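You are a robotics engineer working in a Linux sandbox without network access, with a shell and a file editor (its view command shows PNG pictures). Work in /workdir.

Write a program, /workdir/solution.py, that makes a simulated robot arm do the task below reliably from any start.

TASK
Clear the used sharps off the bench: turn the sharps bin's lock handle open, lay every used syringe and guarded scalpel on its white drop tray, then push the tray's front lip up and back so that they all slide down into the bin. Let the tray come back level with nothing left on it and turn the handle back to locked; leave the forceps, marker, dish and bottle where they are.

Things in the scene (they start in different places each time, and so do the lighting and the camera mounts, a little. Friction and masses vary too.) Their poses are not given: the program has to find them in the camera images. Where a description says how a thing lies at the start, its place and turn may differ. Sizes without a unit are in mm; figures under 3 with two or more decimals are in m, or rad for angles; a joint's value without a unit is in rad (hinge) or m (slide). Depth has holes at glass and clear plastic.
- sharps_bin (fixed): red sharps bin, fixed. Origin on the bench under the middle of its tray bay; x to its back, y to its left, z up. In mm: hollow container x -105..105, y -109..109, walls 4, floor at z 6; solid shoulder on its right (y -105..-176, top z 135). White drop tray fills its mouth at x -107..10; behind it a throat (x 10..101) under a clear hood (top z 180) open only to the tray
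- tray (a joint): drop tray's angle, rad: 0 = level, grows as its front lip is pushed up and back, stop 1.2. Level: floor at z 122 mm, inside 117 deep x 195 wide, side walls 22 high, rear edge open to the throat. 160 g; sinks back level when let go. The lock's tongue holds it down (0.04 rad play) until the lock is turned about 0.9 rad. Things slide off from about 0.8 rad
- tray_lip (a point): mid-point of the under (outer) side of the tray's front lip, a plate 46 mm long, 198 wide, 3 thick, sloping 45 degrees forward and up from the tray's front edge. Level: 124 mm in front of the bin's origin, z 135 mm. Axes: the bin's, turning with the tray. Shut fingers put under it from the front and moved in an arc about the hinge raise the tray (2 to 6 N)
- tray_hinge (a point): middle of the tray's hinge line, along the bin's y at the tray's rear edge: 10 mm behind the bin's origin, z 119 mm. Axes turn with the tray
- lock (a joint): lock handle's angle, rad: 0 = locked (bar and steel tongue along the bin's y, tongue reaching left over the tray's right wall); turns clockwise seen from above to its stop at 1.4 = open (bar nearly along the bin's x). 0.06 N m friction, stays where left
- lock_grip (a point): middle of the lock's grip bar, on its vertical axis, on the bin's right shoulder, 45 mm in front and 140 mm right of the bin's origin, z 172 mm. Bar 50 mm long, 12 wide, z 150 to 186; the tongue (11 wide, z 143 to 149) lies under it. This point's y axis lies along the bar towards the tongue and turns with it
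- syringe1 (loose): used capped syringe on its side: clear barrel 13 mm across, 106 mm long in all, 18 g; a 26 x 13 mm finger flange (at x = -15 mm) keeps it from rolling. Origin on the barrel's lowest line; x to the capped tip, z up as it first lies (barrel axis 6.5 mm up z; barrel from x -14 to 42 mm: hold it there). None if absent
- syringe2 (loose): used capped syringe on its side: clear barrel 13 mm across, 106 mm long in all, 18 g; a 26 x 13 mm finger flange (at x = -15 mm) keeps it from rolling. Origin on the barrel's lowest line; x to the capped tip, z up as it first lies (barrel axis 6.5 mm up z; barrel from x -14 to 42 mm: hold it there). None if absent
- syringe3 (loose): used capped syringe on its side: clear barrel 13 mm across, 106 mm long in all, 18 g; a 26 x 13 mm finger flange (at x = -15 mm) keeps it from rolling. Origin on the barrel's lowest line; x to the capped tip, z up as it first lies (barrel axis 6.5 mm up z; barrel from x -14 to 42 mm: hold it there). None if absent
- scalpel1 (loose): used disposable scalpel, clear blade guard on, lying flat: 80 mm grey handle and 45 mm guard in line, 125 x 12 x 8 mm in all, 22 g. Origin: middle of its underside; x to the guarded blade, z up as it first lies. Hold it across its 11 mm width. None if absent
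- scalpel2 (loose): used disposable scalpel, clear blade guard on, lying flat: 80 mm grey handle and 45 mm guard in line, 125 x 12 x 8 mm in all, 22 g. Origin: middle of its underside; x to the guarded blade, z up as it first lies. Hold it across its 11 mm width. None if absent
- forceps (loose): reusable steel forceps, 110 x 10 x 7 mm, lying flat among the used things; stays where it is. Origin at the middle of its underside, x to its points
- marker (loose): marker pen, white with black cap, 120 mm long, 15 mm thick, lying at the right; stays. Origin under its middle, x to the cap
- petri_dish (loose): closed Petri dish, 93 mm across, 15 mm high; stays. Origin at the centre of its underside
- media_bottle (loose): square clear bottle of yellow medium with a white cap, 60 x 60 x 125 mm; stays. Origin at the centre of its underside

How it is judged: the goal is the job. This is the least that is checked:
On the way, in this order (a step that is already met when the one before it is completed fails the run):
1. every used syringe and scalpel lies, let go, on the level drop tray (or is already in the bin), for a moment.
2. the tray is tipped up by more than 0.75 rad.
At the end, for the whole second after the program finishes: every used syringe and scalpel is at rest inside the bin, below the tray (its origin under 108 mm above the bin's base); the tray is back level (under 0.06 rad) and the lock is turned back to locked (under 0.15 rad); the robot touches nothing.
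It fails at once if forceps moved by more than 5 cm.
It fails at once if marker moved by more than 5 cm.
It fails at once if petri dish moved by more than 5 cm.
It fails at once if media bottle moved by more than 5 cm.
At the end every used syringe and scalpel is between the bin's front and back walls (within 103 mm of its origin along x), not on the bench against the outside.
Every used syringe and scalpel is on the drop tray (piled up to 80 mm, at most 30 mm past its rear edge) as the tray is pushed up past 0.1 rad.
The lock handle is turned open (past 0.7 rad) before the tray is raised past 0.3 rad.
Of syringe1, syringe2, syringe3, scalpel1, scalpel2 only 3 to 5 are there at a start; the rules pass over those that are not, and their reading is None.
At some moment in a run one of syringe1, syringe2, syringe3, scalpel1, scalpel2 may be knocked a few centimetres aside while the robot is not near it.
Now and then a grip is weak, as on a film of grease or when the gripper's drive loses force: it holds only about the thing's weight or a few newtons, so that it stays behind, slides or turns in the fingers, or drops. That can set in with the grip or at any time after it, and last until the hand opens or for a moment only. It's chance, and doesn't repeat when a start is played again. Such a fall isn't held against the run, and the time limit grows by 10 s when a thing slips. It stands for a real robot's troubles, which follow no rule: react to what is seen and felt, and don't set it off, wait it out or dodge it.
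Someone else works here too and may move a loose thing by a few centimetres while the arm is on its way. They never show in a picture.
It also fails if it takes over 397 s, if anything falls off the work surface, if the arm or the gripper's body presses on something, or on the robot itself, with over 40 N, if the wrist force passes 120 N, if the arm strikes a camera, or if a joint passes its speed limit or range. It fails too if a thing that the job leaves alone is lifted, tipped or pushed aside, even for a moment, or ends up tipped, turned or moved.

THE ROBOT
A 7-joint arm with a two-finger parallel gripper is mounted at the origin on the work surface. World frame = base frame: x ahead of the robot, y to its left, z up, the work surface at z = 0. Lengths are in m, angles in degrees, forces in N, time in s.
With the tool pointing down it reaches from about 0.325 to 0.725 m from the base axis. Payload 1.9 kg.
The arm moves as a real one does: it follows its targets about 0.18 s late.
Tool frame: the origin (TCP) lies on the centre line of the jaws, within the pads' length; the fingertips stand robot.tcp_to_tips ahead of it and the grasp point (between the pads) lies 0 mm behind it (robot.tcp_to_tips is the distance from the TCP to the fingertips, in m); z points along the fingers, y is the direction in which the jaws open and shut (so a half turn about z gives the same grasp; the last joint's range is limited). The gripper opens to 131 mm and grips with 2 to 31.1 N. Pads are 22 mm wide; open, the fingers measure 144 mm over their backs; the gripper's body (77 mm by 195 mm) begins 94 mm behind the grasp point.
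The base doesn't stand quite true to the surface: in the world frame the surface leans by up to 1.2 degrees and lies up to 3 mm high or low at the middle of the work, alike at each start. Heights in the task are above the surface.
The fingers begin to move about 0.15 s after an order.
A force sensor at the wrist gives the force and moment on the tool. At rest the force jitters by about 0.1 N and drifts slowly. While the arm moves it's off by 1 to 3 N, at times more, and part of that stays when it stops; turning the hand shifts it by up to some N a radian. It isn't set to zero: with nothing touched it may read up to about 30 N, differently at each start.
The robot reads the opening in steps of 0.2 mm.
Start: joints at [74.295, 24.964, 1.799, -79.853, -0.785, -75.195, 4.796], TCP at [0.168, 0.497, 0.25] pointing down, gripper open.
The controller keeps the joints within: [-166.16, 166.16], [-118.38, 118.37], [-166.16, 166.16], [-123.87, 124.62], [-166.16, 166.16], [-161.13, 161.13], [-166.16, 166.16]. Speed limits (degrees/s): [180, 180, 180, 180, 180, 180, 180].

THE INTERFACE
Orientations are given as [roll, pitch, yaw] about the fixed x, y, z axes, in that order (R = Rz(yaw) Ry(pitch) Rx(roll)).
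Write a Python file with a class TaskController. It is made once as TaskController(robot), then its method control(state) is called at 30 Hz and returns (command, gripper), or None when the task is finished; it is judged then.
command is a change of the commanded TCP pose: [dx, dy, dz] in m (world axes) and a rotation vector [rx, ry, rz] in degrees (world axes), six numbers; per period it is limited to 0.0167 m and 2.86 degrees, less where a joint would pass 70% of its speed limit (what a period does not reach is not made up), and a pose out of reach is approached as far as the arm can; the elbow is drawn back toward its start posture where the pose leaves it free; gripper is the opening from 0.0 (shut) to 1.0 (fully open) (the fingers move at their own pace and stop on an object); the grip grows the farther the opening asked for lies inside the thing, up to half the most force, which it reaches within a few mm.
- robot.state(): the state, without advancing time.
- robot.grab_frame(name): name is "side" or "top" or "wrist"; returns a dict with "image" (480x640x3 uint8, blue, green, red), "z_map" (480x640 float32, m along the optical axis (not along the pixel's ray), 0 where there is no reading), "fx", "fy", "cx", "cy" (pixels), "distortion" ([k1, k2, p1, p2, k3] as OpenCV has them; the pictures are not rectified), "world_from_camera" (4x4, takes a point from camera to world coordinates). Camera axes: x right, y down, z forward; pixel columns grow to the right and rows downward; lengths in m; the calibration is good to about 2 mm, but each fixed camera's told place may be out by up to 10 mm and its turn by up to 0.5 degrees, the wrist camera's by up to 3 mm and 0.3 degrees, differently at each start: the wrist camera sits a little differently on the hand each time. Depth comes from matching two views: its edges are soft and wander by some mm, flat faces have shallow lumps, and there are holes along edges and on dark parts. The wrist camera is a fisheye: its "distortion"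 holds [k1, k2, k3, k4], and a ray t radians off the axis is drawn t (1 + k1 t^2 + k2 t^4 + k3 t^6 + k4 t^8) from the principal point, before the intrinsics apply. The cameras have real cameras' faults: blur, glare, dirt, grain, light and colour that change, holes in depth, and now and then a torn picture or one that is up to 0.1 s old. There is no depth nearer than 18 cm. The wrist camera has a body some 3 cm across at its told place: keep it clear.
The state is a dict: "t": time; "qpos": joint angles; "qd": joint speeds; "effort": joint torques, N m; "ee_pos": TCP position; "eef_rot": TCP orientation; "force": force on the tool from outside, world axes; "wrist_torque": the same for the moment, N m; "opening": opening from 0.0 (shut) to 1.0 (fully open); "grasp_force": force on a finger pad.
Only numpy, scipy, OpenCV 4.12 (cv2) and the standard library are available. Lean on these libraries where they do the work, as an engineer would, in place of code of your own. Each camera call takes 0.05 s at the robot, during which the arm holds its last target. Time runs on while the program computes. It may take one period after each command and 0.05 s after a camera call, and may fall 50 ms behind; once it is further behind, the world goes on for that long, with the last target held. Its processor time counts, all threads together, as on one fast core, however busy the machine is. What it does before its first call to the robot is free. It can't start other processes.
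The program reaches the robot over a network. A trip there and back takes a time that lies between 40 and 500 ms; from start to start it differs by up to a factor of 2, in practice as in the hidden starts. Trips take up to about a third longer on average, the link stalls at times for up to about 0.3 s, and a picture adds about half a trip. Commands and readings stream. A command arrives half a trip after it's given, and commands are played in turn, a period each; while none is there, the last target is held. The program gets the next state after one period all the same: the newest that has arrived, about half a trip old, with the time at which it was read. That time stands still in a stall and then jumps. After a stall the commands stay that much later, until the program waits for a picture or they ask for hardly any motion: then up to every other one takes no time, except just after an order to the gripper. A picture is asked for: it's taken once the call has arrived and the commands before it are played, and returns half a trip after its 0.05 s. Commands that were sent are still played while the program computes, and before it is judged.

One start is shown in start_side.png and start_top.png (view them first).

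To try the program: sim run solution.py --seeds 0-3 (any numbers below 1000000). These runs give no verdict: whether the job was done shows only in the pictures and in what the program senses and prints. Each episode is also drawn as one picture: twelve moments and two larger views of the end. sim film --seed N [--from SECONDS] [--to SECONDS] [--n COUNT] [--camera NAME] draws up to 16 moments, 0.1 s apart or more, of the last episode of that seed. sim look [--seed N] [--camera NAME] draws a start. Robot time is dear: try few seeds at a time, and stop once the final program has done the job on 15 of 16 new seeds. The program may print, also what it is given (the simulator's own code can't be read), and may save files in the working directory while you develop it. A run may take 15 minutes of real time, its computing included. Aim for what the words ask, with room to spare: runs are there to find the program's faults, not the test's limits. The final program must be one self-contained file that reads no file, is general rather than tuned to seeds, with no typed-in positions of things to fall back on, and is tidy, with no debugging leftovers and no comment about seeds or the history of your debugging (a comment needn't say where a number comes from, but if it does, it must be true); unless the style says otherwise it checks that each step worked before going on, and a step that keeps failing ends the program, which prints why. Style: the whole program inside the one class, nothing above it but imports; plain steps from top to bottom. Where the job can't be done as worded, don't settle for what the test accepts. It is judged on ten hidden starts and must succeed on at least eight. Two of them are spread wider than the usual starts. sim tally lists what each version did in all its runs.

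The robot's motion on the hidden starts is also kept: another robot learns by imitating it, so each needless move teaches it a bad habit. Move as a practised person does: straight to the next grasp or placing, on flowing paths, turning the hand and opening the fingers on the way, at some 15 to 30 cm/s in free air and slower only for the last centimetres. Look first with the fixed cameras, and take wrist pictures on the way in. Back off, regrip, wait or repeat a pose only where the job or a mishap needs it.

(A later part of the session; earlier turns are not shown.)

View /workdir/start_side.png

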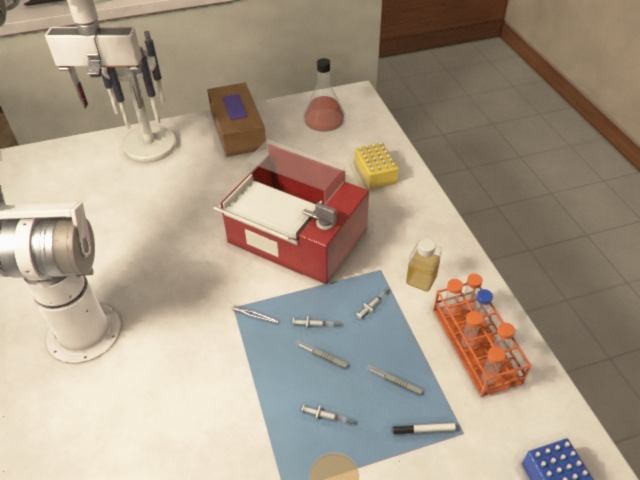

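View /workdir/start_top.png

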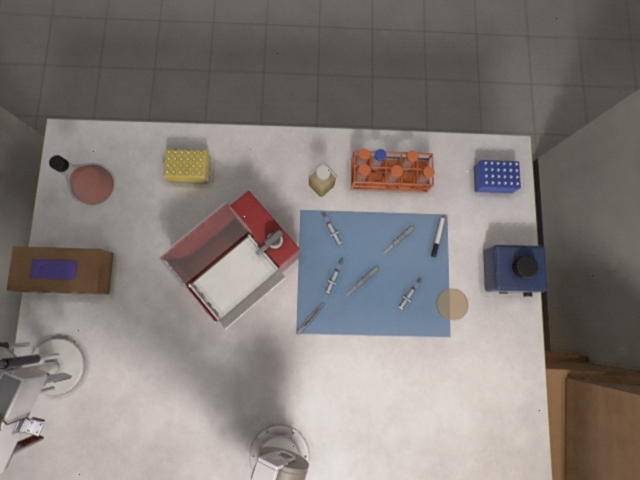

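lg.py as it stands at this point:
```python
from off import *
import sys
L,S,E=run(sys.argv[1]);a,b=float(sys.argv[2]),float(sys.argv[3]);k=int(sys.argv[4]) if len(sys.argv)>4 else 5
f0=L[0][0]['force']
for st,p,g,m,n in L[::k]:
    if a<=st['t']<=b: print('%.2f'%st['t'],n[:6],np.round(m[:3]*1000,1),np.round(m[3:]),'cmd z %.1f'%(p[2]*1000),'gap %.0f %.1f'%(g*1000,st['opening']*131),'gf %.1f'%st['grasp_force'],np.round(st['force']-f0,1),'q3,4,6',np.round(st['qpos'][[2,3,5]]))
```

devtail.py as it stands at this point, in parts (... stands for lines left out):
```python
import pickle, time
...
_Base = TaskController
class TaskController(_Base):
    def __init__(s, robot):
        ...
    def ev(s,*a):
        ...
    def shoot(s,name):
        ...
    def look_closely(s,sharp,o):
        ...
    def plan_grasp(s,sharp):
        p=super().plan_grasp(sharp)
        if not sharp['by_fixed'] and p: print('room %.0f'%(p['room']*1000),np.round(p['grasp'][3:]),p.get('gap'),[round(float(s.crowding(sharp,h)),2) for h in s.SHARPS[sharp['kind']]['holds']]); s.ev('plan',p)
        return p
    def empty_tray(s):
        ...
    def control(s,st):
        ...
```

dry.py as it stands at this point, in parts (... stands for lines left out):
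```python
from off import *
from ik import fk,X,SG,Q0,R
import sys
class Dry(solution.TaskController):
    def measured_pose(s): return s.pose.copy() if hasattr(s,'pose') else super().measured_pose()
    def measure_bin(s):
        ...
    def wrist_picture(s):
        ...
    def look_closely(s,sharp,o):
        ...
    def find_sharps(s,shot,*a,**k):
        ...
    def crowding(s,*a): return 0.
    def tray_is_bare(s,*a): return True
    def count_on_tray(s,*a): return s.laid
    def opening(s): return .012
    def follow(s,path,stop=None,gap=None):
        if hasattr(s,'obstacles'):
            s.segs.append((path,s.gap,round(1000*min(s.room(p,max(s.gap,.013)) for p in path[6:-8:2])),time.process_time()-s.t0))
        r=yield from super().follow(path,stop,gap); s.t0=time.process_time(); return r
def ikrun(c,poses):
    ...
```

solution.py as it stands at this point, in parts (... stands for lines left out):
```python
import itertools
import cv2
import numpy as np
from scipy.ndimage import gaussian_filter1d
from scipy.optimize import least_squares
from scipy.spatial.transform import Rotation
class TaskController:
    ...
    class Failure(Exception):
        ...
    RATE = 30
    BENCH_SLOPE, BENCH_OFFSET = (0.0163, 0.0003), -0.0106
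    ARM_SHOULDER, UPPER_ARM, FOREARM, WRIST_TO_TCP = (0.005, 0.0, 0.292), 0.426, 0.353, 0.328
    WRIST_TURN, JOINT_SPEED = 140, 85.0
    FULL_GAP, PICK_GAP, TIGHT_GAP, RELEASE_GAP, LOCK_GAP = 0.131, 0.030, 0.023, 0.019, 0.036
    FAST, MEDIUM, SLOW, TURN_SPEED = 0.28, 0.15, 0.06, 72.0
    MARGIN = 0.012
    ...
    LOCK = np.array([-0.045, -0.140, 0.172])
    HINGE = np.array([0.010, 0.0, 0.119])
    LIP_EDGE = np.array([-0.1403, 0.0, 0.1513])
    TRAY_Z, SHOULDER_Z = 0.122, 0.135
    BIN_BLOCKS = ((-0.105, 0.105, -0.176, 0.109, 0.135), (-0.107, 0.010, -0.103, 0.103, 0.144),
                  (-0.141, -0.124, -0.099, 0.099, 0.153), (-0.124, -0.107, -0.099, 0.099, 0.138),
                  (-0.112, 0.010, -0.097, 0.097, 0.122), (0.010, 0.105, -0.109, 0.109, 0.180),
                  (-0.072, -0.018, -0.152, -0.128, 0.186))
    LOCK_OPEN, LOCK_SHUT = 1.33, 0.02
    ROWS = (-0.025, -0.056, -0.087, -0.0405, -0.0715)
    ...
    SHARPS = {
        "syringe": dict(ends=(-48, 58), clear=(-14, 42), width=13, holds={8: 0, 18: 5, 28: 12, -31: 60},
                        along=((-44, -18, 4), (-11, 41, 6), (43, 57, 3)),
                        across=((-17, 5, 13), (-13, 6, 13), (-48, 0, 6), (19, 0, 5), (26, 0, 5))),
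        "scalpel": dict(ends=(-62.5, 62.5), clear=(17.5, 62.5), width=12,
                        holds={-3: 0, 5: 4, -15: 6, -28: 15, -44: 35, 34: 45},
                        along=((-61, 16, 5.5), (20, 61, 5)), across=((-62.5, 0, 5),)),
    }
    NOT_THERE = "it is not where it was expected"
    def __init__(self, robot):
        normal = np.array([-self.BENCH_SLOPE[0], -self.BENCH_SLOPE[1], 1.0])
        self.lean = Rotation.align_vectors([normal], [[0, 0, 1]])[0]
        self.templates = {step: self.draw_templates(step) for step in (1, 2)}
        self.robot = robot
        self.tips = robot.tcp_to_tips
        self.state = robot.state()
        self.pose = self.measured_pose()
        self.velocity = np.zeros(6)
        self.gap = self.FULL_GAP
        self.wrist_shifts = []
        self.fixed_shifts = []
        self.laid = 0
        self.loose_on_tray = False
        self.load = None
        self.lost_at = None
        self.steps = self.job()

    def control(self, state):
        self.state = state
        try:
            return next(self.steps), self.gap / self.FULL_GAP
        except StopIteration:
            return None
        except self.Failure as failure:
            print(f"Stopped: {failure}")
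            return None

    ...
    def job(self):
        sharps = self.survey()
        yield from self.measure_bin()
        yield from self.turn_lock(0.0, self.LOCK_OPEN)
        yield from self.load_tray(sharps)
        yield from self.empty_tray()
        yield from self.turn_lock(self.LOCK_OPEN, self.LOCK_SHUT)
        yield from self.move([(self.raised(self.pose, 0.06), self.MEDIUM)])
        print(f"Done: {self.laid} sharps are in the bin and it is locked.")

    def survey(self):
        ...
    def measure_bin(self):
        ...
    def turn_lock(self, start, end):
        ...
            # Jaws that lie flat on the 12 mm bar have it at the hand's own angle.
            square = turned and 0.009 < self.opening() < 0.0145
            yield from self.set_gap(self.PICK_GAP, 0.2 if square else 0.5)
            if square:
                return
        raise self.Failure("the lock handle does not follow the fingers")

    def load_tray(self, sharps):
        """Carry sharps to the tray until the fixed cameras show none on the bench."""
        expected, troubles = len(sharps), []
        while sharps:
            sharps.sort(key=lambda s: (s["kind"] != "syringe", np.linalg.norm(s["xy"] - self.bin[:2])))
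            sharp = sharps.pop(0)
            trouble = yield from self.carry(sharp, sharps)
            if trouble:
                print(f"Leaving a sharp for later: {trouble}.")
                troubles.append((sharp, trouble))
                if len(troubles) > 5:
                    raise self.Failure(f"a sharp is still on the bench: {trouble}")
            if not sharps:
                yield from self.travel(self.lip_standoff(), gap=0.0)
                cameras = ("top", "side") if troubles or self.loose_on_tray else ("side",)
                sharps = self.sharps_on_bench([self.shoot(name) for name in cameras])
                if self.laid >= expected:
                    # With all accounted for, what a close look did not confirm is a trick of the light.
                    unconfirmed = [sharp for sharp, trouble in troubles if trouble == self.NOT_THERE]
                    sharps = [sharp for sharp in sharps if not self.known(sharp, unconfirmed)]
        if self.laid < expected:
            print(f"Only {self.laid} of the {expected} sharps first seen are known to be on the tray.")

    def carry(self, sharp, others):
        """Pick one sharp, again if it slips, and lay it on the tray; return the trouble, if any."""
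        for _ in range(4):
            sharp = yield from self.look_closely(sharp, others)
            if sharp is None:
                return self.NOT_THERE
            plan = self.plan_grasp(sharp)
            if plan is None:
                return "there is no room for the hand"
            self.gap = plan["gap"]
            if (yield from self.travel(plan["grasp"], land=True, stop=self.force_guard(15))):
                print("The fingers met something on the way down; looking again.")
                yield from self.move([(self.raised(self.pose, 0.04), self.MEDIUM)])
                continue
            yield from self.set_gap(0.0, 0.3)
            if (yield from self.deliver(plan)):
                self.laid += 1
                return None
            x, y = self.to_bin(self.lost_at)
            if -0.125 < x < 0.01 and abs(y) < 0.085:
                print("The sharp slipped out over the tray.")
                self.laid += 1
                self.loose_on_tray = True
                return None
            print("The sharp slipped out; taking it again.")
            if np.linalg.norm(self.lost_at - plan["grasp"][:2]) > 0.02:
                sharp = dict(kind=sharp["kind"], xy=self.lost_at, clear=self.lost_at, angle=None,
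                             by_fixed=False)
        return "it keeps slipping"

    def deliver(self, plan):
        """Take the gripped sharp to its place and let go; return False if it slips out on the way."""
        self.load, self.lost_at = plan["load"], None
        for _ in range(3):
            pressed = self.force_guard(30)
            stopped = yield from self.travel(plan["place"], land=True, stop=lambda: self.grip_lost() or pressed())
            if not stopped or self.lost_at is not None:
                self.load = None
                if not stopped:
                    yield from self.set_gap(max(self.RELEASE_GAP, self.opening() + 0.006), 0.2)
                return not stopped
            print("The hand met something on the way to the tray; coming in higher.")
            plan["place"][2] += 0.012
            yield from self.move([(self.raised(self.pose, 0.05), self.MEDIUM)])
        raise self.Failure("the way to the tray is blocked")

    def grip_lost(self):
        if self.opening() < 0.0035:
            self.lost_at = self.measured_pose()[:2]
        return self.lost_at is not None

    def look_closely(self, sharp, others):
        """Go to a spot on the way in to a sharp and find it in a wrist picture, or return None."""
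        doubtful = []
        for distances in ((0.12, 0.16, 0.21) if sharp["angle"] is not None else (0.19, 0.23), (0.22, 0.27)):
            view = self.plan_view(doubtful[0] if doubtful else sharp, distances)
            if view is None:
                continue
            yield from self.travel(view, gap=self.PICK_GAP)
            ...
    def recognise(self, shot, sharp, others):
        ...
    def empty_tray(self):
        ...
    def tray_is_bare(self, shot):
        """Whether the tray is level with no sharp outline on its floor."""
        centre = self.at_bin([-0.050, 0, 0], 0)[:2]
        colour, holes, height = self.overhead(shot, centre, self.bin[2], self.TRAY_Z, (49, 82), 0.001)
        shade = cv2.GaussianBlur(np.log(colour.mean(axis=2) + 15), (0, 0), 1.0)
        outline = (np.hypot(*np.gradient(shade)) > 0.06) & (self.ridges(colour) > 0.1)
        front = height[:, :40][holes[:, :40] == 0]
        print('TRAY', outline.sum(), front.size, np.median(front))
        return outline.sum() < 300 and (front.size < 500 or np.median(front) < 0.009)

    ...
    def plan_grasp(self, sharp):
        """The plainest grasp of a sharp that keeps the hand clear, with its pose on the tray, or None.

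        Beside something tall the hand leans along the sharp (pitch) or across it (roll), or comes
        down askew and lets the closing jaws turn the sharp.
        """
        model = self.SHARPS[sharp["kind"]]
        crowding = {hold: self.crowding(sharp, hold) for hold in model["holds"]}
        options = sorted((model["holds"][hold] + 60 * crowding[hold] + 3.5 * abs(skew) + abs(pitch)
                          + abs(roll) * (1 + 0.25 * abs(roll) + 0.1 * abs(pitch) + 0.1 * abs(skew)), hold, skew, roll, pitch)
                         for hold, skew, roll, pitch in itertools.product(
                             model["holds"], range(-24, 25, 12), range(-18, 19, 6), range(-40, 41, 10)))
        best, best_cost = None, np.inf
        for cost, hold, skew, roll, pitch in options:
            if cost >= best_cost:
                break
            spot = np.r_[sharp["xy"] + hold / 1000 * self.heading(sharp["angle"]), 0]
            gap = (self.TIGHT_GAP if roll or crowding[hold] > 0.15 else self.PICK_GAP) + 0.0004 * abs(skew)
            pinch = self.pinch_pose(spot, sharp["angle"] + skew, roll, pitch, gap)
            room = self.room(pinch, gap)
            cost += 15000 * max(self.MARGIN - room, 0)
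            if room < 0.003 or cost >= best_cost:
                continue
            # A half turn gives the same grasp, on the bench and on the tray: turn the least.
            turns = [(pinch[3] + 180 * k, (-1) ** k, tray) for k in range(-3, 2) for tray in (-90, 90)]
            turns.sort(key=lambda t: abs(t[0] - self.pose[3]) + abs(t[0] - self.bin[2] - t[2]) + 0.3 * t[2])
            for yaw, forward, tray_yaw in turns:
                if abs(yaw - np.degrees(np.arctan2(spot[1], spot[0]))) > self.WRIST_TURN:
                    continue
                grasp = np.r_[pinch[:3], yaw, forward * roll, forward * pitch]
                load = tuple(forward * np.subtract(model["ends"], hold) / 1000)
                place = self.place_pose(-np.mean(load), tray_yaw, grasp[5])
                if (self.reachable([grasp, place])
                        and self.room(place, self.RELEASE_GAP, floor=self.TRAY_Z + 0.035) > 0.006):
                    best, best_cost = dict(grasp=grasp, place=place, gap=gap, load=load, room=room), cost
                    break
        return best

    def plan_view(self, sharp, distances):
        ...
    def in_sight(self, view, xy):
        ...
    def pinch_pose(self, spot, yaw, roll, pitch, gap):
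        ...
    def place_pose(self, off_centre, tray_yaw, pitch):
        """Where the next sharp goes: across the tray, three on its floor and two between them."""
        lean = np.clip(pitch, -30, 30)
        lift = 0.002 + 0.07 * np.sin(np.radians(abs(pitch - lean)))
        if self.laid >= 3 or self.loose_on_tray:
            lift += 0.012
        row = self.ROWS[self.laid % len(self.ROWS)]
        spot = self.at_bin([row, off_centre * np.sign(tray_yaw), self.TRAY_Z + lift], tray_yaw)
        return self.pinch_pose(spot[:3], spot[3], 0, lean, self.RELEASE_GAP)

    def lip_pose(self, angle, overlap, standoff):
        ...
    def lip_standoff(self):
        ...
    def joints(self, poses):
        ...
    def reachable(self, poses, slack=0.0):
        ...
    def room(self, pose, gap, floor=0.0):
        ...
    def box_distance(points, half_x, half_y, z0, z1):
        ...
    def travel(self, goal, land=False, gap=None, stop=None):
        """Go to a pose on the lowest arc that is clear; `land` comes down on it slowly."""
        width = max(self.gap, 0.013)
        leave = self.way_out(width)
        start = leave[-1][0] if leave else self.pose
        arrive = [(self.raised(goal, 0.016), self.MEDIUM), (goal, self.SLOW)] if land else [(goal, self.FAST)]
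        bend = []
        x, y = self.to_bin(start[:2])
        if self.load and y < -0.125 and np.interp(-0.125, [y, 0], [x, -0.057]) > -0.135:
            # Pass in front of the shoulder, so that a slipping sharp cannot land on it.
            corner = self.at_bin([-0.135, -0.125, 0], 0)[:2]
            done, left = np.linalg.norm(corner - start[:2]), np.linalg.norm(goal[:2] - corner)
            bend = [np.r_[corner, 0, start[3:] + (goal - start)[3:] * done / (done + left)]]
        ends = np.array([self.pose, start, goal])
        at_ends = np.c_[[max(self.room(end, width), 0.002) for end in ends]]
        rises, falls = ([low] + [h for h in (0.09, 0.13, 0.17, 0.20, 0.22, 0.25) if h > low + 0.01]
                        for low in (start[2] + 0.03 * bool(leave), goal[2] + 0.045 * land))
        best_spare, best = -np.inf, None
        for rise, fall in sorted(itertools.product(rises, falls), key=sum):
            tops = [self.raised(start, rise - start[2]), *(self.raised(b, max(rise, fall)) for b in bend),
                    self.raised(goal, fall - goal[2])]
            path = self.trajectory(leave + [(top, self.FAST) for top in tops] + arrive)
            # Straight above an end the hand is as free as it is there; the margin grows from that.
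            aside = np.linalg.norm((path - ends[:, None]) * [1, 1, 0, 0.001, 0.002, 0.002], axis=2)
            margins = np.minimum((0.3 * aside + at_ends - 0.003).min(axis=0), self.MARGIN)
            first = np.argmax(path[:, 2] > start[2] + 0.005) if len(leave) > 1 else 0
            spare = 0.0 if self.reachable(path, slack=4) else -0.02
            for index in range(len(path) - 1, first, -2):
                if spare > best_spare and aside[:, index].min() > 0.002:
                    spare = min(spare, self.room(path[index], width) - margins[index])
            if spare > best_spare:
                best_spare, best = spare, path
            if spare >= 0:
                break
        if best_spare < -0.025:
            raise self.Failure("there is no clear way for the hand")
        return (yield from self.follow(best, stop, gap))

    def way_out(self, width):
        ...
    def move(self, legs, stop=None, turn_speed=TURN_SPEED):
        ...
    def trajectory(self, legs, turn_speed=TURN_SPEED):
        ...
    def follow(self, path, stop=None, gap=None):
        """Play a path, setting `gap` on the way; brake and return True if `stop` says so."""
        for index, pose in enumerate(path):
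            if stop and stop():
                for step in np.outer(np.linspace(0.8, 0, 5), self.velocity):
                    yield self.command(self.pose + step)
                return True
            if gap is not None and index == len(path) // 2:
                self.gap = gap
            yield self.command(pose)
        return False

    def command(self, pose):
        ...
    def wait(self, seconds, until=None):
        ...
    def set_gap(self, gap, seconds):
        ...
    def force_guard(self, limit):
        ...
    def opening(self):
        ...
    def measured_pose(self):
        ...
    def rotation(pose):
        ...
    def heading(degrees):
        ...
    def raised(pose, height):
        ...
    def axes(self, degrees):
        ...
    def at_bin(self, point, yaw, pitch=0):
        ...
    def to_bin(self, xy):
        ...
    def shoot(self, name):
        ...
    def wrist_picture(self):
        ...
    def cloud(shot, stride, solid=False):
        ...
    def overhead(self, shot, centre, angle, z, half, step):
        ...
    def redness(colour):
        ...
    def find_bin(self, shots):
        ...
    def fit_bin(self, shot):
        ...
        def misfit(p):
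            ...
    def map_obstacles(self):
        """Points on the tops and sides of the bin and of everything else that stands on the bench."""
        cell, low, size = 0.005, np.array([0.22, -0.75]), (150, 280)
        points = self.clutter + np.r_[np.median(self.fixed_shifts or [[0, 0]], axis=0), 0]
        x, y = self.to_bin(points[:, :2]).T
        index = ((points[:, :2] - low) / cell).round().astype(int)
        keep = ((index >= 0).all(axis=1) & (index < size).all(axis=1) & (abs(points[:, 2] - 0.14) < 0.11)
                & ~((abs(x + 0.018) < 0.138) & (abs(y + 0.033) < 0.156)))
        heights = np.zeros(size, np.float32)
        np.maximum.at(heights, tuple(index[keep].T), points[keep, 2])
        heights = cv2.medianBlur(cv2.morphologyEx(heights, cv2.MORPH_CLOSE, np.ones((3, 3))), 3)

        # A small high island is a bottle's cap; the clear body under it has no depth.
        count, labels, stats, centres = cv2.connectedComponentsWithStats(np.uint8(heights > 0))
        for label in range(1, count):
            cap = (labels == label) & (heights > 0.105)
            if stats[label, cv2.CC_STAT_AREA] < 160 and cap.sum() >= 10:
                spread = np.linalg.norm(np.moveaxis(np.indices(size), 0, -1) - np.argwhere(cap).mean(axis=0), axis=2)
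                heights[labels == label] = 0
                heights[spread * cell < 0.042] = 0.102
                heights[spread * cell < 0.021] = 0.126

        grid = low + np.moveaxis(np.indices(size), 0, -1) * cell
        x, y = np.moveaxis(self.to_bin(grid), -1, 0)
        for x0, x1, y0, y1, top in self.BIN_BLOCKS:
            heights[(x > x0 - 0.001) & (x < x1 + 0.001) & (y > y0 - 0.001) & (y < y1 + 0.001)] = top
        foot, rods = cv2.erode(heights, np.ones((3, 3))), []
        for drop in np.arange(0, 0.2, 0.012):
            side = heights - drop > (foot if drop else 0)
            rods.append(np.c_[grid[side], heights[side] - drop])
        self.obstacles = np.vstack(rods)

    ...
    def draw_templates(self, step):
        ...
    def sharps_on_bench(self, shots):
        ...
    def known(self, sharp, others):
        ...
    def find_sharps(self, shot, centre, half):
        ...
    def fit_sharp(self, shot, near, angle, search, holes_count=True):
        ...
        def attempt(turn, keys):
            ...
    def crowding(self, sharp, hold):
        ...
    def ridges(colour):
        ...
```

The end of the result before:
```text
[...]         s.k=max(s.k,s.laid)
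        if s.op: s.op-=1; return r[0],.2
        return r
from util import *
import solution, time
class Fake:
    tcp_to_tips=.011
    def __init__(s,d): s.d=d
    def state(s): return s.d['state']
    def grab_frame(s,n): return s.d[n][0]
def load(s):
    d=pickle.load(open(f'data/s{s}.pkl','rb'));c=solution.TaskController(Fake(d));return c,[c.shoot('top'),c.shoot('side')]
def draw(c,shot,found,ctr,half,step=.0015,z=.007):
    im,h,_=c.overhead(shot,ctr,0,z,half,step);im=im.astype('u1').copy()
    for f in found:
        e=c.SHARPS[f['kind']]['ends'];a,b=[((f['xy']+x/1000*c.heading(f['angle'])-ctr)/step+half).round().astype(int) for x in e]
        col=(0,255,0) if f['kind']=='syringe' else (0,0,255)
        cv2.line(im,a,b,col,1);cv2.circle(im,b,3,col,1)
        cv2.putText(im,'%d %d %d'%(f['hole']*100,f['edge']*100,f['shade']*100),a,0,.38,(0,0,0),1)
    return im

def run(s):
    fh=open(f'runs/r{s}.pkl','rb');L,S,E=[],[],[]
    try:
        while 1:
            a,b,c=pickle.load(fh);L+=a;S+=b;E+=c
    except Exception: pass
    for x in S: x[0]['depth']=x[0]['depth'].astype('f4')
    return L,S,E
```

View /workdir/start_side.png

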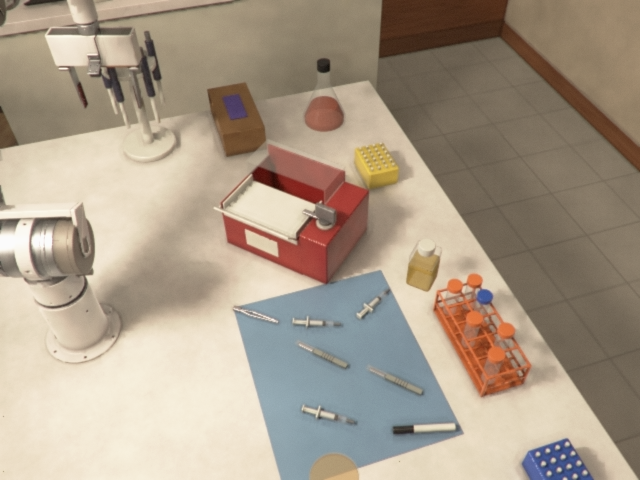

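```bash
cd /workdir && cp solution.py sol_v15.py && cat > p.py <<'EOF'
exec(open('p1.py').read())
rep('''        self.wrist_shifts = []
        self.fixed_shifts = []
        self.laid = 0
        self.loose_on_tray = False
        self.load = None
        self.lost_at = None
''','''        self.bin = self.clutter = self.obstacles = self.camera_mount = None
        self.wrist_shifts, self.fixed_shifts = [], []
        self.laid = self.dropped_on_tray = 0
        self.load = self.last_held = None
        self.firmest = 0.0
''')
rep('''        self.state = state
        try:
''','''        self.state = state
        if self.load and state["grasp_force"] > 0.3:
            self.last_held = self.measured_pose()[:2]
            self.firmest = max(self.firmest, state["grasp_force"])
        try:
''')
rep('''        yield from self.measure_bin()
''','''        expected = len(sharps)
        yield from self.measure_bin()
''')
rep('''        print(f"Done: {self.laid} sharps are in the bin and it is locked.")
''','''        if self.laid >= expected:
            print(f"Done: {self.laid} sharps are in the bin and it is locked.")
        else:
            print(f"The bin is locked and no sharp shows on the bench, but of the {expected} first seen only "
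                  f"{self.laid} were laid on the tray; {self.dropped_on_tray} slipped out over it.")
''')
fn('load_tray','''
    def load_tray(self, sharps):
        """Carry sharps to the tray until the fixed cameras show none on the bench."""
        expected, troubles, unconfirmed = len(sharps), 0, []
        while sharps:
            sharps.sort(key=lambda s: (s["kind"] != "syringe", np.linalg.norm(s["xy"] - self.bin[:2])))
            sharp = sharps.pop(0)
            trouble = yield from self.carry(sharp, sharps)
            if trouble:
                print(f"Leaving a sharp for later: {trouble}.")
                troubles += 1
                if troubles > 5:
                    raise self.Failure(f"a sharp is still on the bench: {trouble}")
                if trouble == self.NOT_THERE:
                    unconfirmed.append(sharp)
            if not sharps:
                yield from self.travel(self.lip_standoff(), gap=0.0)
                missing = self.laid < expected
                shots = [self.shoot(name) for name in (("top", "side") if missing else ("side",))]
                # What close looks do not confirm is a trick of the light; while one is missing it takes two.
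                sharps = [s for s in self.sharps_on_bench(shots)
                          if sum(self.known(s, [other]) for other in unconfirmed) < 1 + missing]
''')
fn('carry','''
    def carry(self, sharp, others):
        """Pick one sharp, again if it slips, and lay it on the tray; return the trouble, if any."""
        for _ in range(5):
            sharp = yield from self.look_closely(sharp, others)
            if sharp is None:
                return self.NOT_THERE
            plan = self.plan_grasp(sharp)
            if plan is None:
                return "there is no room for the hand"
            self.gap = plan["gap"]
            if (yield from self.travel(plan["grasp"], land=True, stop=self.force_guard(15))):
                print("The fingers met something on the way down; looking again.")
                yield from self.move([(self.raised(self.pose, 0.04), self.MEDIUM)])
                continue
            yield from self.set_gap(0.0, 0.3)
            self.load, self.last_held, self.firmest = plan["load"], plan["grasp"][:2], 0.0
            delivered = yield from self.deliver(plan)
            self.load = None
            if delivered:
                self.laid += 1
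                return None
            x, y = self.to_bin(self.last_held)
            if -0.11 < x < 0.02 and -0.08 < y < 0.09:
                print("The sharp slipped out over the tray.")
                self.dropped_on_tray += 1
                return None
            print("The sharp slipped; taking it again.")
            if np.linalg.norm(self.last_held - plan["grasp"][:2]) > 0.02:
                sharp = dict(kind=sharp["kind"], xy=self.last_held, clear=self.last_held, angle=None, by_fixed=False)
        return "it keeps slipping"
''')
fn('deliver','''
    def deliver(self, plan):
        """Take the gripped sharp to its place and let go; return False if it slips on the way."""
        def faltering():
            short_of_tray = np.linalg.norm(self.pose[:2] - plan["place"][:2]) > 0.19
            return short_of_tray and self.firmest > 10 and self.state["grasp_force"] < 3

        for _ in range(3):
            pressed = self.force_guard(30)
            why = yield from self.travel(plan["place"], land=True, stop=lambda: (
                "empty" if self.hand_is_empty() else "weak" if faltering() else "blocked" if pressed() else None))
            if why == "blocked":
                print("The hand met something on the way to the tray; coming in higher.")
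                plan["place"][2] += 0.012
                yield from self.move([(self.raised(self.pose, 0.05), self.MEDIUM)])
                continue
            if why == "weak" and not (yield from self.wait(0.3, self.hand_is_empty)):
                # The sharp may now hang askew from the fingertips: put it back for a fresh grip.
                yield from self.travel(self.raised(plan["grasp"], 0.004), land=True, stop=self.force_guard(20))
            if not self.hand_is_empty():
                yield from self.set_gap(max(self.RELEASE_GAP, self.opening() + 0.006), 0.2)
            return why is None
        raise self.Failure("the way to the tray is blocked")
''')
fn('grip_lost','''
    def hand_is_empty(self):
        return self.opening() < 0.0035
''')
rep('''        print('TRAY', outline.sum(), front.size, np.median(front))
''','')
rep("self.laid >= 3 or self.loose_on_tray","self.laid >= 3 or self.dropped_on_tray")
rep('''        """Play a path, setting `gap` on the way; brake and return True if `stop` says so."""
        for index, pose in enumerate(path):
            if stop and stop():
''','''        """Play a path, setting `gap` on the way; if `stop` gives a reason, brake and return it."""
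        for index, pose in enumerate(path):
            reason = stop and stop()
            if reason:
''')
rep('''                return True
            if gap is not None and index == len(path) // 2:
                self.gap = gap
            yield self.command(pose)
        return False
''','''                return reason
            if gap is not None and index == len(path) // 2:
                self.gap = gap
            yield self.command(pose)
        return None
''')
rep("load=load, room=room), cost","load=load), cost")
rep('''        options = sorted((model["holds"][hold] + 60 * crowding[hold] + 3.5 * abs(skew) + abs(pitch)
                          + abs(roll) * (1 + 0.25 * abs(roll) + 0.1 * abs(pitch) + 0.1 * abs(skew)), hold, skew, roll, pitch)
''','''        options = sorted((model["holds"][hold] + 60 * crowding[hold] + 3.5 * abs(skew) + abs(pitch)
                          + abs(roll) * (1 + 0.25 * abs(roll) + 0.1 * abs(pitch) + 0.1 * abs(skew)),
                          hold, skew, roll, pitch)
''')
rep("count, labels, stats, centres =","count, labels, stats, _ =")
save()
EOF
python3 p.py && sed -i "s/print('room %.0f'%(p\['room'\]\*1000),/print('room %.0f'%(s.room(p['grasp'],p['gap'])*1000),/" devtail.py && python3 -m pyflakes solution.py; awk 'length>120' solution.py; OMP_NUM_THREADS=1 python3 dry.py 15 12 36
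```

```text
Traceback (most recent call last):
  File "/workdir/dry.py", line 38, in <module>
    while c.control(d['state']) is not None: P.append(c.pose)
          ~~~~~~~~~^^^^^^^^^^^^
  File "/workdir/solution.py", line 78, in control
    return next(self.steps), self.gap / self.FULL_GAP
           ~~~~^^^^^^^^^^^^
  File "/workdir/solution.py", line 90, in job
    yield from self.measure_bin()
  File "/workdir/dry.py", line 8, in measure_bin
    yield from s.move([(s.at_bin(s.LOCK + [0, 0.035, 0.075], 90), s.FAST)]); s.map_obstacles(); s.camera_mount=[.076,.008,-.166]
    ^^^^^^^^^^^^^^^^^^^^^^^^^^^^^^^^^^^^^^^^^^^^^^^^^^^^^^^^^^^^^^^^^^^^^^^
  File "/workdir/solution.py", line 493, in move
    return (yield from self.follow(self.trajectory(legs, turn_speed), stop))
            ^^^^^^^^^^^^^^^^^^^^^^^^^^^^^^^^^^^^^^^^^^^^^^^^^^^^^^^^^^^^^^^
  File "/workdir/dry.py", line 22, in follow
    s.segs.append((path,s.gap,round(1000*min(s.room(p,max(s.gap,.013)) for p in path[6:-8:2])),time.process_time()-s.t0))
                                         ~~~^^^^^^^^^^^^^^^^^^^^^^^^^^^^^^^^^^^^^^^^^^^^^^^^^
  File "/workdir/dry.py", line 22, in <genexpr>
    s.segs.append((path,s.gap,round(1000*min(s.room(p,max(s.gap,.013)) for p in path[6:-8:2])),time.process_time()-s.t0))
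                                             ~~~~~~^^^^^^^^^^^^^^^^^^^
  File "/workdir/solution.py", line 420, in room
    near = self.obstacles[self.obstacles[:, 2] > max(floor + 0.004, pose[2] - 0.04)] - pose[:3]
                          ~~~~~~~~~~~~~~^^^^^^
TypeError: 'NoneType' object is not subscriptable
```

```bash
cd /workdir && sed -i "s/if hasattr(s,'obstacles'):/if s.obstacles is not None:/" dry.py && cat > p.py <<'EOF'
exec(open('p1.py').read())
rep('''        if self.load and y < -0.125 and np.interp(-0.125, [y, 0], [x, -0.057]) > -0.135:
''','''        to_tray = self.load and goal[2] > self.TRAY_Z
        if to_tray and y < -0.125 and np.interp(-0.125, [y, 0], [x, -0.057]) > -0.135:
''')
save()
EOF
python3 p.py; OMP_NUM_THREADS=1 python3 dry.py 15 12 36
cat solution.py devtail.py > dev3.py; cat >> dev3.py <<'EOF'

_B2=TaskController
class TaskController(_B2):
    at=[.05,.12,.17]; k=0
    def control(s,st):
        if s.load and s.k==s.laid and s.k<3 and s.pose[2]>s.at[s.k] and s.firmest>10:
            s.k+=1; st=dict(st,grasp_force=2.0); print('TEST DIP at',np.round(s.to_bin(s.pose[:2]),3),round(s.pose[2],3))
        s.k=max(s.k,s.laid)
        return super().control(st)
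EOF
sim run dev3.py --seeds 113-113; mv runs/last_* runs/r9113.pkl
```

```text
Done: 4 sharps are in the bin and it is locked.
15 T 48 qmin [ -24.   10.  -15. -115.  -11.  -86. -110.] qmax [ 74.  53.  13. -49.   9. -23.  92.] qd [34. 35. 21. 75. 32. 83. 83.]
    -11/25 -11/18 -11/22 50/22 14/22 -5/20(0.13s) 7/18 50/12 5/21 8/20 16/12 4/20 6/22 12/21 10/19 14/19 -11/25 -10/25 -11/23 -11/18 -11/24
Done: 5 sharps are in the bin and it is locked.
12 T 56 qmin [ -37.    5.  -22. -123.   -7.  -77. -117.] qmax [ 74.  59.  18. -56.  29. -35. 103.] qd [53. 35. 32. 55. 59. 57. 80.]
    -11/25 -11/18 -11/23 15/12 4/22 7/22 50/12 3/20 8/19 50/12 4/21 6/21 50/12 16/22 15/22 17/12 12/22 14/20 -11/25 -5/25 -11/23 -11/18 -11/24
Done: 4 sharps are in the bin and it is locked.
36 T 51 qmin [ -33.    5.  -10. -123.  -35.  -84. -108.] qmax [ 74.  60.  13. -44.   7. -31. 106.] qd [61. 34. 39. 64. 41. 70. 78.]
    -11/25 -11/18 -10/21 41/22 16/21 6/22 7/24 50/12 5/22 8/22 49/12 5/22 7/19 50/12 17/22 17/19 -11/25 -7/25 -10/23 -11/18 -11/24
seed 113: ran (74.63 s, 2.79 s of it while the program computed)
  peaks (forces smoothed over 0.04 s; joint_speed as a share of its limit): {'wrist_N': 6.85, 'joint_speed': 0.47}
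  printed:
    11.1 syringe d [-2. -5.] 0 h0.89 e0.67 s0.78 room 50 [25.  0.  0.] 0.03 [0.03, 0.01, 0.01, 0.04]
    TEST DIP at [-0.206 -0.409] 0.055
    The sharp slipped; taking it again.
    room 50 [25.  0.  0.] 0.03 [0.03, 0.01, 0.01, 0.04]
    16.8 syringe d [ 2. -1.] -1 h0.87 e0.65 s0.81 room 50 [24.  0.  0.] 0.03 [0.01, 0.01, 0.01, 0.0]
    25.1 syringe d [-4. -7.] 2 h0.83 e0.68 s0.75 room 50 [-16.   0.   0.] 0.03 [0.01, 0.0, 0.0, 0.01]
    TEST DIP at [-0.245 -0.305] 0.121
    The sharp slipped; taking it again.
    room 50 [-16.   0.   0.] 0.03 [0.01, 0.0, 0.0, 0.01]
    31.8 syringe d [-0. -2.] 0 h0.79 e0.70 s0.71 room 50 [-16.   0.   0.] 0.03 [0.01, 0.01, 0.01, 0.01]
    The sharp slipped; taking it again.
    room 50 [-16.   0.   0.] 0.03 [0.01, 0.01, 0.01, 0.01]
    35.5 syringe d [-1. -2.] 0 h0.83 e0.69 s0.70 room 50 [-16.   0.   0.] 0.03 [0.01, 0.01, 0.01, 0.02]
    43.2 scalpel d [ 1. -2.] -5 h0.88 e0.68 s0.94 room 37 [-52.   0.   0.] 0.03 [0.01, 0.01, 0.01, 0.01, 0.28, 0.0]
    The sharp slipped; taking it again.
    room 37 [-52.   0.   0.] 0.03 [0.01, 0.01, 0.01, 0.01, 0.28, 0.0]
    46.8 scalpel d [-3. -2.] 0 h0.76 e0.66 s0.94 room 38 [-52.   0.   0.] 0.03 [0.01, 0.0, 0.01, 0.01, 0.35, 0.02]
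    TEST DIP at [-0.155 -0.173] 0.171
    54.1 scalpel d [-5. -3.] 1 h0.86 e0.66 s0.65 room 50 [-127.    0.    0.] 0.03 [0.01, 0.01, 0.01, 0.01, 0.04, 0.01]
    Done: 4 sharps are in the bin and it is locked.
    {'measure_bin': 2, 'turn_lock': 8, 'load_tray': 7, 'empty_tray': 3, 'move': 4, '': 1} shift [[-2.0, -5.0], [-4.0, -7.0], [1.0, -2.0], [-5.0, -3.0]] wrist [-0.4, -0.5, 0.0, -0.1, 0.0, 0.0, 0.9]
seed 113 drawn, picture: /workdir/pics/film_71_113.png
1 run
```

View /workdir/pics/film_71_113.png

```bash
cd /workdir && python3 lg.py 9113 12 18 5; python3 lg.py 9113 26.5 36 6
```

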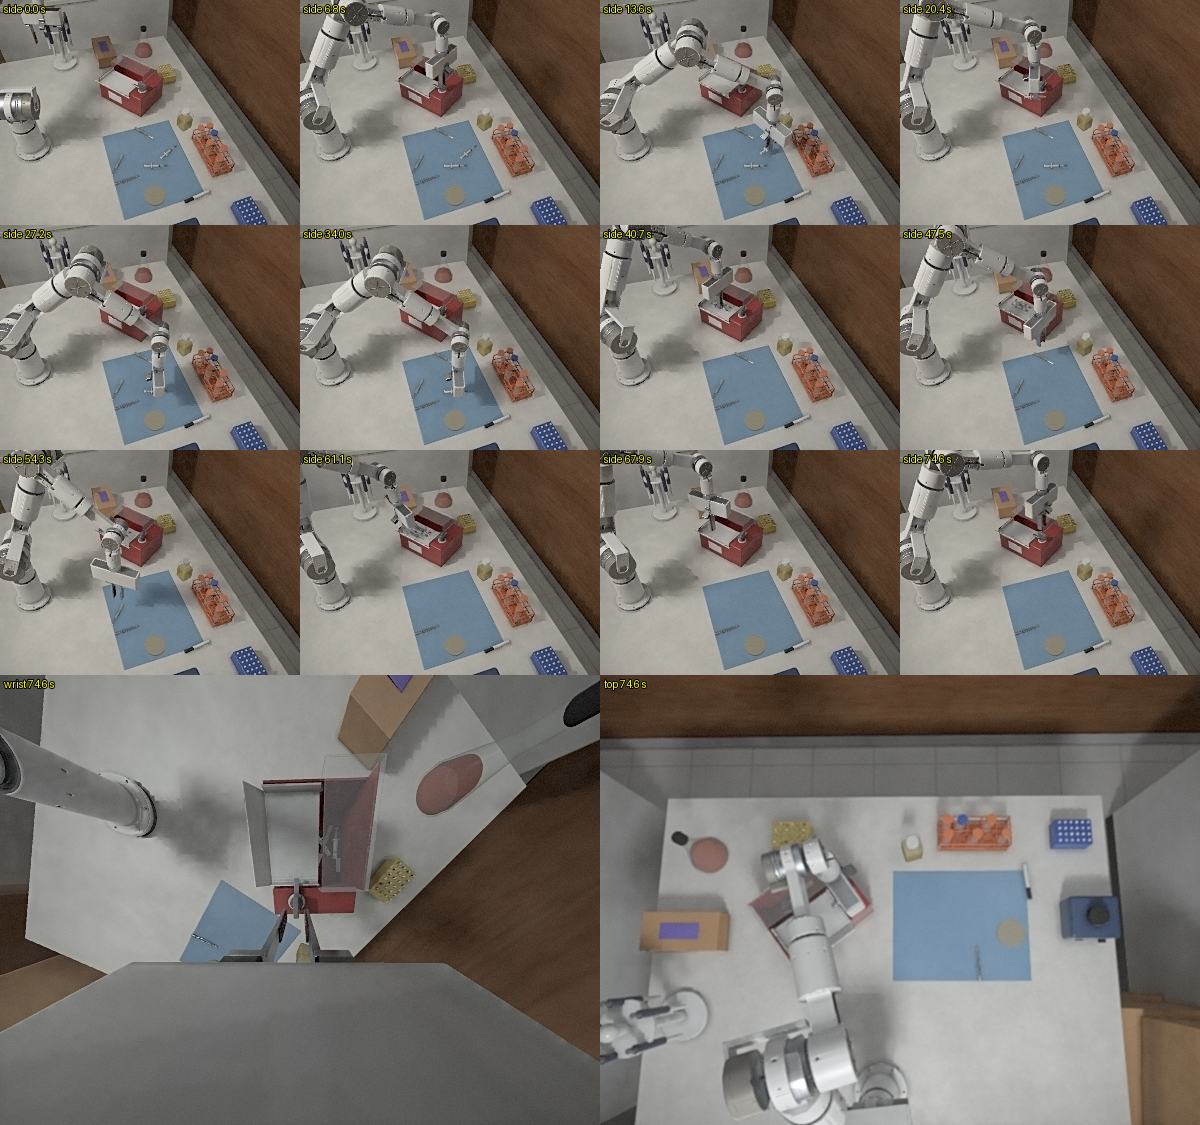

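```text
12.11 load_t [ 607.6 -230.8   66.7] [25.  0.  0.] cmd z 17.0 gap 30 30.0 gf 0.0 [-0.4 -0.6 -0.2] q3,4,6 [ -1. -66. -63.]
12.28 load_t [ 613.6 -228.9   38.2] [25.  0.  0.] cmd z 12.2 gap 30 30.0 gf 0.0 [ 1.7 -0.9  0.7] q3,4,6 [ -0. -66. -60.]
12.45 load_t [ 615.5 -228.1   23.1] [25. -0.  0.] cmd z 11.7 gap 30 30.0 gf 0.0 [ 0.3 -0.8  0.5] q3,4,6 [  0. -66. -59.]
12.62 load_t [ 615.6 -228.6   15.4] [25. -0.  0.] cmd z 11.7 gap 0 30.0 gf 0.0 [ 0.7 -0.5  0. ] q3,4,6 [  1. -67. -58.]
12.78 load_t [ 615.7 -228.7   13. ] [25. -0.  0.] cmd z 11.7 gap 0 30.0 gf 0.0 [ 0.4 -0.4  0.3] q3,4,6 [  1. -67. -57.]
12.95 load_t [ 615.4 -228.6   12.1] [25. -0.  0.] cmd z 14.7 gap 0 15.2 gf 0.1 [ 0.3 -0.4  0.2] q3,4,6 [  1. -67. -57.]
13.12 load_t [ 615.5 -228.6   12. ] [25. -0.  0.] cmd z 31.6 gap 0 12.6 gf 15.5 [ 0.3 -0.3  1.7] q3,4,6 [  2. -67. -57.]
13.28 load_t [ 615.  -228.4   12.3] [25.  0.  0.] cmd z 60.3 gap 0 12.6 gf 2.0 [ 0.4 -0.3 -0.3] q3,4,6 [  2. -67. -57.]
13.45 load_t [ 613.9 -227.9   23. ] [25.  0.  0.] cmd z 67.7 gap 0 12.6 gf 15.5 [ 1.4 -0.9 -1.3] q3,4,6 [  2. -67. -58.]
13.62 load_t [ 613.3 -224.1   49.5] [24. -0. -0.] cmd z 67.7 gap 0 12.6 gf 15.5 [ 0.7 -0.3 -0.2] q3,4,6 [  2. -67. -60.]
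13.78 load_t [ 611.9 -214.9   66.3] [23. -0. -0.] cmd z 67.8 gap 0 12.6 gf 15.5 [ 0.8 -0.  -0. ] q3,4,6 [  2. -68. -61.]
13.95 load_t [ 609.  -214.5   67.1] [22. -0.  0.] cmd z 72.6 gap 0 12.6 gf 15.5 [ 0.7 -0.9 -0.1] q3,4,6 [  2. -68. -62.]
14.12 load_t [ 609.2 -213.7   67.5] [22.  0.  0.] cmd z 90.7 gap 0 12.6 gf 15.5 [ 0.6 -0.5 -0.1] q3,4,6 [  2. -68. -62.]
14.28 load_t [ 608.5 -213.7   69.8] [22.  0.  0.] cmd z 93.0 gap 0 12.6 gf 15.5 [ 0.9 -0.6  0.2] q3,4,6 [  2. -68. -62.]
14.44 load_t [ 608.7 -213.9   81.9] [22.  0.  0.] cmd z 62.4 gap 0 12.6 gf 15.5 [-0.1 -1.1  0.7] q3,4,6 [  3. -68. -63.]
14.62 load_t [ 612.  -217.5   94.9] [23. -0. -0.] cmd z 36.6 gap 0 12.6 gf 15.5 [ 0.3 -0.1  1. ] q3,4,6 [  3. -67. -65.]
14.78 load_t [ 613.7 -223.9   75.9] [24. -0. -0.] cmd z 22.9 gap 0 12.6 gf 15.5 [ 0.6 -1.2 -0.8] q3,4,6 [  4. -67. -63.]
14.95 load_t [ 614.1 -227.5   46.6] [25.  0.  0.] cmd z 16.8 gap 0 12.6 gf 15.5 [ 0.6 -0.8 -0.8] q3,4,6 [  4. -67. -61.]
15.12 load_t [ 615.1 -228.1   29.2] [25.  0.  0.] cmd z 15.7 gap 0 12.6 gf 15.5 [ 0.8 -1.1 -0.5] q3,4,6 [  4. -67. -59.]
15.28 load_t [ 615.5 -228.3   20.3] [25. -0.  0.] cmd z 15.7 gap 19 12.6 gf 15.5 [ 0.3 -0.8  0.2] q3,4,6 [  4. -68. -58.]
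15.45 load_t [ 615.6 -228.5   17.1] [25. -0.  0.] cmd z 16.5 gap 19 12.6 gf 15.5 [ 0.4 -0.7 -0.1] q3,4,6 [  4. -68. -58.]
15.62 load_t [ 615.7 -228.7   16.6] [25. -0. -0.] cmd z 31.2 gap 19 17.2 gf 0.0 [ 0.4 -0.6  0.2] q3,4,6 [  5. -68. -58.]
15.78 load_t [ 615.4 -228.6   16.2] [25. -0.  0.] cmd z 69.0 gap 19 18.9 gf 0.0 [ 0.4 -0.7 -0.1] q3,4,6 [  5. -68. -57.]
15.95 load_t [ 612.1 -229.2   22.9] [25.  0.  0.] cmd z 105.9 gap 30 18.9 gf 0.0 [ 0.6 -0.7 -0.1] q3,4,6 [  5. -68. -58.]
16.11 load_t [ 605.9 -232.3   49.2] [25.  0.  0.] cmd z 119.4 gap 30 18.9 gf 0.0 [ 1.  -1.   0.4] q3,4,6 [  5. -69. -60.]
16.28 load_t [ 595.9 -239.1   90.3] [25. -0. -0.] cmd z 120.0 gap 30 27.9 gf 0.0 [-0.3 -0.1  0.1] q3,4,6 [  5. -69. -63.]
16.45 load_t [ 585.4 -242.1  119.4] [25.  0.  0.] cmd z 119.7 gap 30 30.0 gf 0.0 [ 0.6 -0.7  0.4] q3,4,6 [  4. -69. -65.]
17.17 load_t [ 585.4 -242.4  120.1] [25. -0.  0.] cmd z 113.7 gap 30 30.0 gf 0.0 [ 0.5 -0.5 -0.1] q3,4,6 [  5. -69. -66.]
17.33 load_t [ 585.5 -242.4  120.2] [25. -0.  0.] cmd z 86.7 gap 30 30.0 gf 0.0 [ 0.4 -0.7  0. ] q3,4,6 [  5. -69. -66.]
17.50 load_t [ 586.9 -242.7  118.6] [25. -0. -0.] cmd z 52.4 gap 30 30.0 gf 0.0 [-0.  -0.8  0.3] q3,4,6 [  5. -69. -66.]
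17.67 load_t [ 596.2 -239.2   99.8] [25. -0. -0.] cmd z 29.6 gap 30 30.0 gf 0.0 [ 0.1 -0.6  0.1] q3,4,6 [  5. -69. -65.]
17.83 load_t [ 608.7 -232.5   67.9] [24.  0.  0.] cmd z 17.4 gap 30 30.0 gf 0.0 [ 0.7 -0.1  0.4] q3,4,6 [  5. -68. -62.]
18.00 load_t [ 614.9 -229.3   39.7] [24.  0.  0.] cmd z 12.3 gap 30 30.0 gf 0.0 [ 1.3 -0.5 -0.5] q3,4,6 [  5. -67. -60.]
26.53 load_t [ 530.9 -284.7   19.2] [-16.  -0.   0.] cmd z 11.7 gap 0 30.0 gf 0.0 [ 0.1 -0.6 -0.6] q3,4,6 [  3. -81. -51.]
26.73 load_t [ 531.  -284.8   13.4] [-16.  -0.  -0.] cmd z 11.7 gap 0 30.0 gf 0.0 [ 0.5 -1.1  0.1] q3,4,6 [  3. -81. -50.]
26.93 load_t [ 531.  -284.8   12.3] [-16.  -0.  -0.] cmd z 13.4 gap 0 21.3 gf 0.0 [ 0.2 -1.2  0. ] q3,4,6 [  3. -81. -50.]
27.13 load_t [ 531.  -284.7   12.2] [-16.  -0.  -0.] cmd z 31.6 gap 0 12.4 gf 15.5 [ 0.3 -1.   0.7] q3,4,6 [  3. -81. -50.]
27.33 load_t [ 529.8 -284.2   12.6] [-16.   0.   0.] cmd z 66.3 gap 0 12.4 gf 15.5 [ 0.4 -1.4 -0.5] q3,4,6 [  3. -81. -50.]
27.53 load_t [ 529.4 -283.5   30.6] [-16.  -0.   0.] cmd z 92.7 gap 0 12.4 gf 15.5 [ 1.4 -1.3  0.2] q3,4,6 [  3. -81. -52.]
27.73 load_t [ 529.7 -268.3   63.2] [-18.  -0.  -0.] cmd z 116.6 gap 0 12.4 gf 15.5 [-1.  -1.5 -0.1] q3,4,6 [  3. -81. -54.]
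27.93 load_t [ 526.3 -223.3   92.2] [-21.  -0.  -0.] cmd z 128.5 gap 0 12.4 gf 15.5 [ 0.7 -0.8 -1.2] q3,4,6 [  1. -85. -55.]
28.13 load_t [ 521.9 -173.6  116.8] [-24.   0.  -0.] cmd z 128.5 gap 0 12.4 gf 15.5 [-0.8 -1.1  0.9] q3,4,6 [ -0. -88. -56.]
28.33 load_t [ 519.5 -146.6  129.8] [-26.   0.  -0.] cmd z 128.9 gap 0 12.4 gf 15.5 [-0.  -0.5  0.5] q3,4,6 [ -1. -89. -57.]
28.53 load_t [ 516.9 -144.8  129. ] [-27.  -0.  -0.] cmd z 139.3 gap 0 12.4 gf 15.5 [ 0.4 -1.4 -0.3] q3,4,6 [ -1. -89. -57.]
28.73 load_t [ 516.4 -144.2  128.9] [-27.  -0.   0.] cmd z 161.0 gap 0 12.4 gf 15.5 [ 0.3 -1.4 -0.8] q3,4,6 [ -1. -89. -57.]
28.93 load_t [ 516.2 -143.3  139.3] [-27.  -0.   0.] cmd z 143.8 gap 0 12.4 gf 15.5 [ 0.2 -1.2 -0.9] q3,4,6 [ -1. -89. -59.]
29.08 load_t [ 518.2 -147.8  155.6] [-26.   0.  -0.] cmd z 108.2 gap 0 12.4 gf 15.5 [ 0.7 -0.6 -0.6] q3,4,6 [ -1. -87. -61.]
29.33 load_t [ 520.2 -181.8  146.4] [-24.  -0.  -0.] cmd z 72.8 gap 0 12.4 gf 15.5 [ 0.4 -1.5 -1.2] q3,4,6 [  0. -85. -61.]
29.53 load_t [ 525.  -197.3  134.2] [-22.   0.  -0.] cmd z 42.1 gap 0 12.4 gf 15.5 [ 0.8 -1.6  0.7] q3,4,6 [  1. -85. -60.]
29.73 load_t [ 527.3 -236.   101.7] [-20.  -0.  -0.] cmd z 23.7 gap 0 12.4 gf 15.5 [-0.4 -1.7  0.5] q3,4,6 [  2. -83. -57.]
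29.93 load_t [ 529.4 -271.1   66.6] [-17.  -0.   0.] cmd z 16.4 gap 0 12.4 gf 15.5 [ 0.2 -2.2 -0.1] q3,4,6 [  3. -81. -55.]
30.13 load_t [ 530.5 -282.5   38.4] [-16.  -0.   0.] cmd z 15.7 gap 19 12.4 gf 15.5 [ 0.4 -0.7 -1. ] q3,4,6 [  4. -81. -53.]
30.33 load_t [ 531.5 -283.7   23.1] [-16.   0.  -0.] cmd z 15.7 gap 19 12.4 gf 15.5 [ 0.6 -1.7 -0.2] q3,4,6 [  4. -81. -51.]
30.52 load_t [ 531.5 -283.8   17.4] [-16.   0.  -0.] cmd z 26.2 gap 19 12.4 gf 15.5 [ 0.3 -1.4 -0.2] q3,4,6 [  4. -81. -50.]
30.73 load_t [ 531.2 -284.6   16.4] [-16.  -0.  -0.] cmd z 69.0 gap 19 18.7 gf 0.0 [ 0.4 -1.4 -0.1] q3,4,6 [  4. -81. -50.]
30.93 load_t [ 528.5 -283.7   18.7] [-16.   0.   0.] cmd z 110.6 gap 30 18.9 gf 0.0 [ 0.5 -1.2 -1.2] q3,4,6 [  3. -81. -51.]
31.13 load_t [ 520.4 -281.8   49.1] [-16.  -0.   0.] cmd z 120.0 gap 30 18.9 gf 0.0 [ 0.8 -1.6 -0.1] q3,4,6 [  3. -82. -53.]
31.33 load_t [ 508.3 -279.1   95.1] [-16.  -0.  -0.] cmd z 120.0 gap 30 28.7 gf 0.0 [ 0.7 -1.9  0.8] q3,4,6 [  3. -83. -56.]
32.09 load_t [ 498.8 -275.5  119.8] [-16.  -0.   0.] cmd z 116.2 gap 30 30.0 gf 0.0 [ 0.4 -1.1  0. ] q3,4,6 [  3. -84. -59.]
32.29 load_t [ 498.8 -275.5  120. ] [-16.  -0.   0.] cmd z 86.5 gap 30 30.0 gf 0.0 [ 0.5 -1.1 -0.1] q3,4,6 [  3. -84. -59.]
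32.49 load_t [ 501.8 -277.1  116.3] [-16.  -0.  -0.] cmd z 46.5 gap 30 30.0 gf 0.0 [-0.5 -1.5  0.5] q3,4,6 [  3. -83. -59.]
32.69 load_t [ 515.4 -281.    86.8] [-16.  -0.  -0.] cmd z 23.6 gap 30 30.0 gf 0.0 [ 1.4 -1.3 -0. ] q3,4,6 [  3. -82. -57.]
32.89 load_t [ 526.8 -284.3   48.2] [-16.   0.   0.] cmd z 13.6 gap 30 30.0 gf 0.0 [ 1.5 -1.4 -1.2] q3,4,6 [  3. -81. -54.]
33.09 load_t [ 530.5 -286.3   26. ] [-16.  -0.   0.] cmd z 11.7 gap 30 30.0 gf 0.0 [ 0.6 -0.9 -0.2] q3,4,6 [  3. -81. -51.]
33.29 load_t [ 531.  -286.2   15.8] [-16.  -0.  -0.] cmd z 11.7 gap 0 30.0 gf 0.0 [ 0.6 -1.4 -0.2] q3,4,6 [  3. -81. -50.]
33.49 load_t [ 531.2 -285.9   12.9] [-16.  -0.  -0.] cmd z 11.8 gap 0 30.0 gf 0.0 [ 0.4 -1.2  0.1] q3,4,6 [  3. -81. -50.]
33.69 load_t [ 531.1 -286.    12.5] [-16.  -0.  -0.] cmd z 19.1 gap 0 12.4 gf 15.5 [ 0.3 -1.2  0.4] q3,4,6 [  3. -81. -50.]
33.89 load_t [ 531.  -286.1   12.4] [-16.  -0.  -0.] cmd z 44.8 gap 0 12.8 gf 1.0 [ 0.3 -1.4  0.1] q3,4,6 [  3. -81. -50.]
34.09 load_t [ 529.2 -285.4   18.7] [-16.  -0.   0.] cmd z 48.1 gap 0 11.3 gf 0.6 [ 0.3 -1.3 -1. ] q3,4,6 [  3. -81. -51.]
34.29 load_t [ 531.5 -284.1   42.6] [-16.  -0.  -0.] cmd z 51.7 gap 0 0.4 gf 0.0 [ 0.5 -0.6  0.2] q3,4,6 [  3. -80. -53.]
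34.48 load_t [ 530.4 -282.7   47.6] [-16.  -0.  -0.] cmd z 82.4 gap 0 0.4 gf 0.0 [ 0.2 -1.5 -0. ] q3,4,6 [  3. -80. -54.]
34.69 load_t [ 528.2 -281.7   52.5] [-16.   0.   0.] cmd z 115.2 gap 30 0.4 gf 0.0 [ 0.7 -1.2 -0.7] q3,4,6 [  3. -81. -54.]
34.89 load_t [ 516.6 -279.9   81.6] [-16.  -0.  -0.] cmd z 120.0 gap 30 0.4 gf 0.0 [ 1.2 -1.1 -0.7] q3,4,6 [  3. -82. -56.]
35.09 load_t [ 504.5 -278.4  113.4] [-16.  -0.  -0.] cmd z 120.0 gap 30 27.6 gf 0.0 [ 0.  -1.   0.7] q3,4,6 [  3. -83. -58.]
35.85 load_t [ 499.  -276.9  120.3] [-16.  -0.  -0.] cmd z 113.7 gap 30 30.0 gf 0.0 [ 0.4 -1.  -0.1] q3,4,6 [  2. -83. -59.]
```

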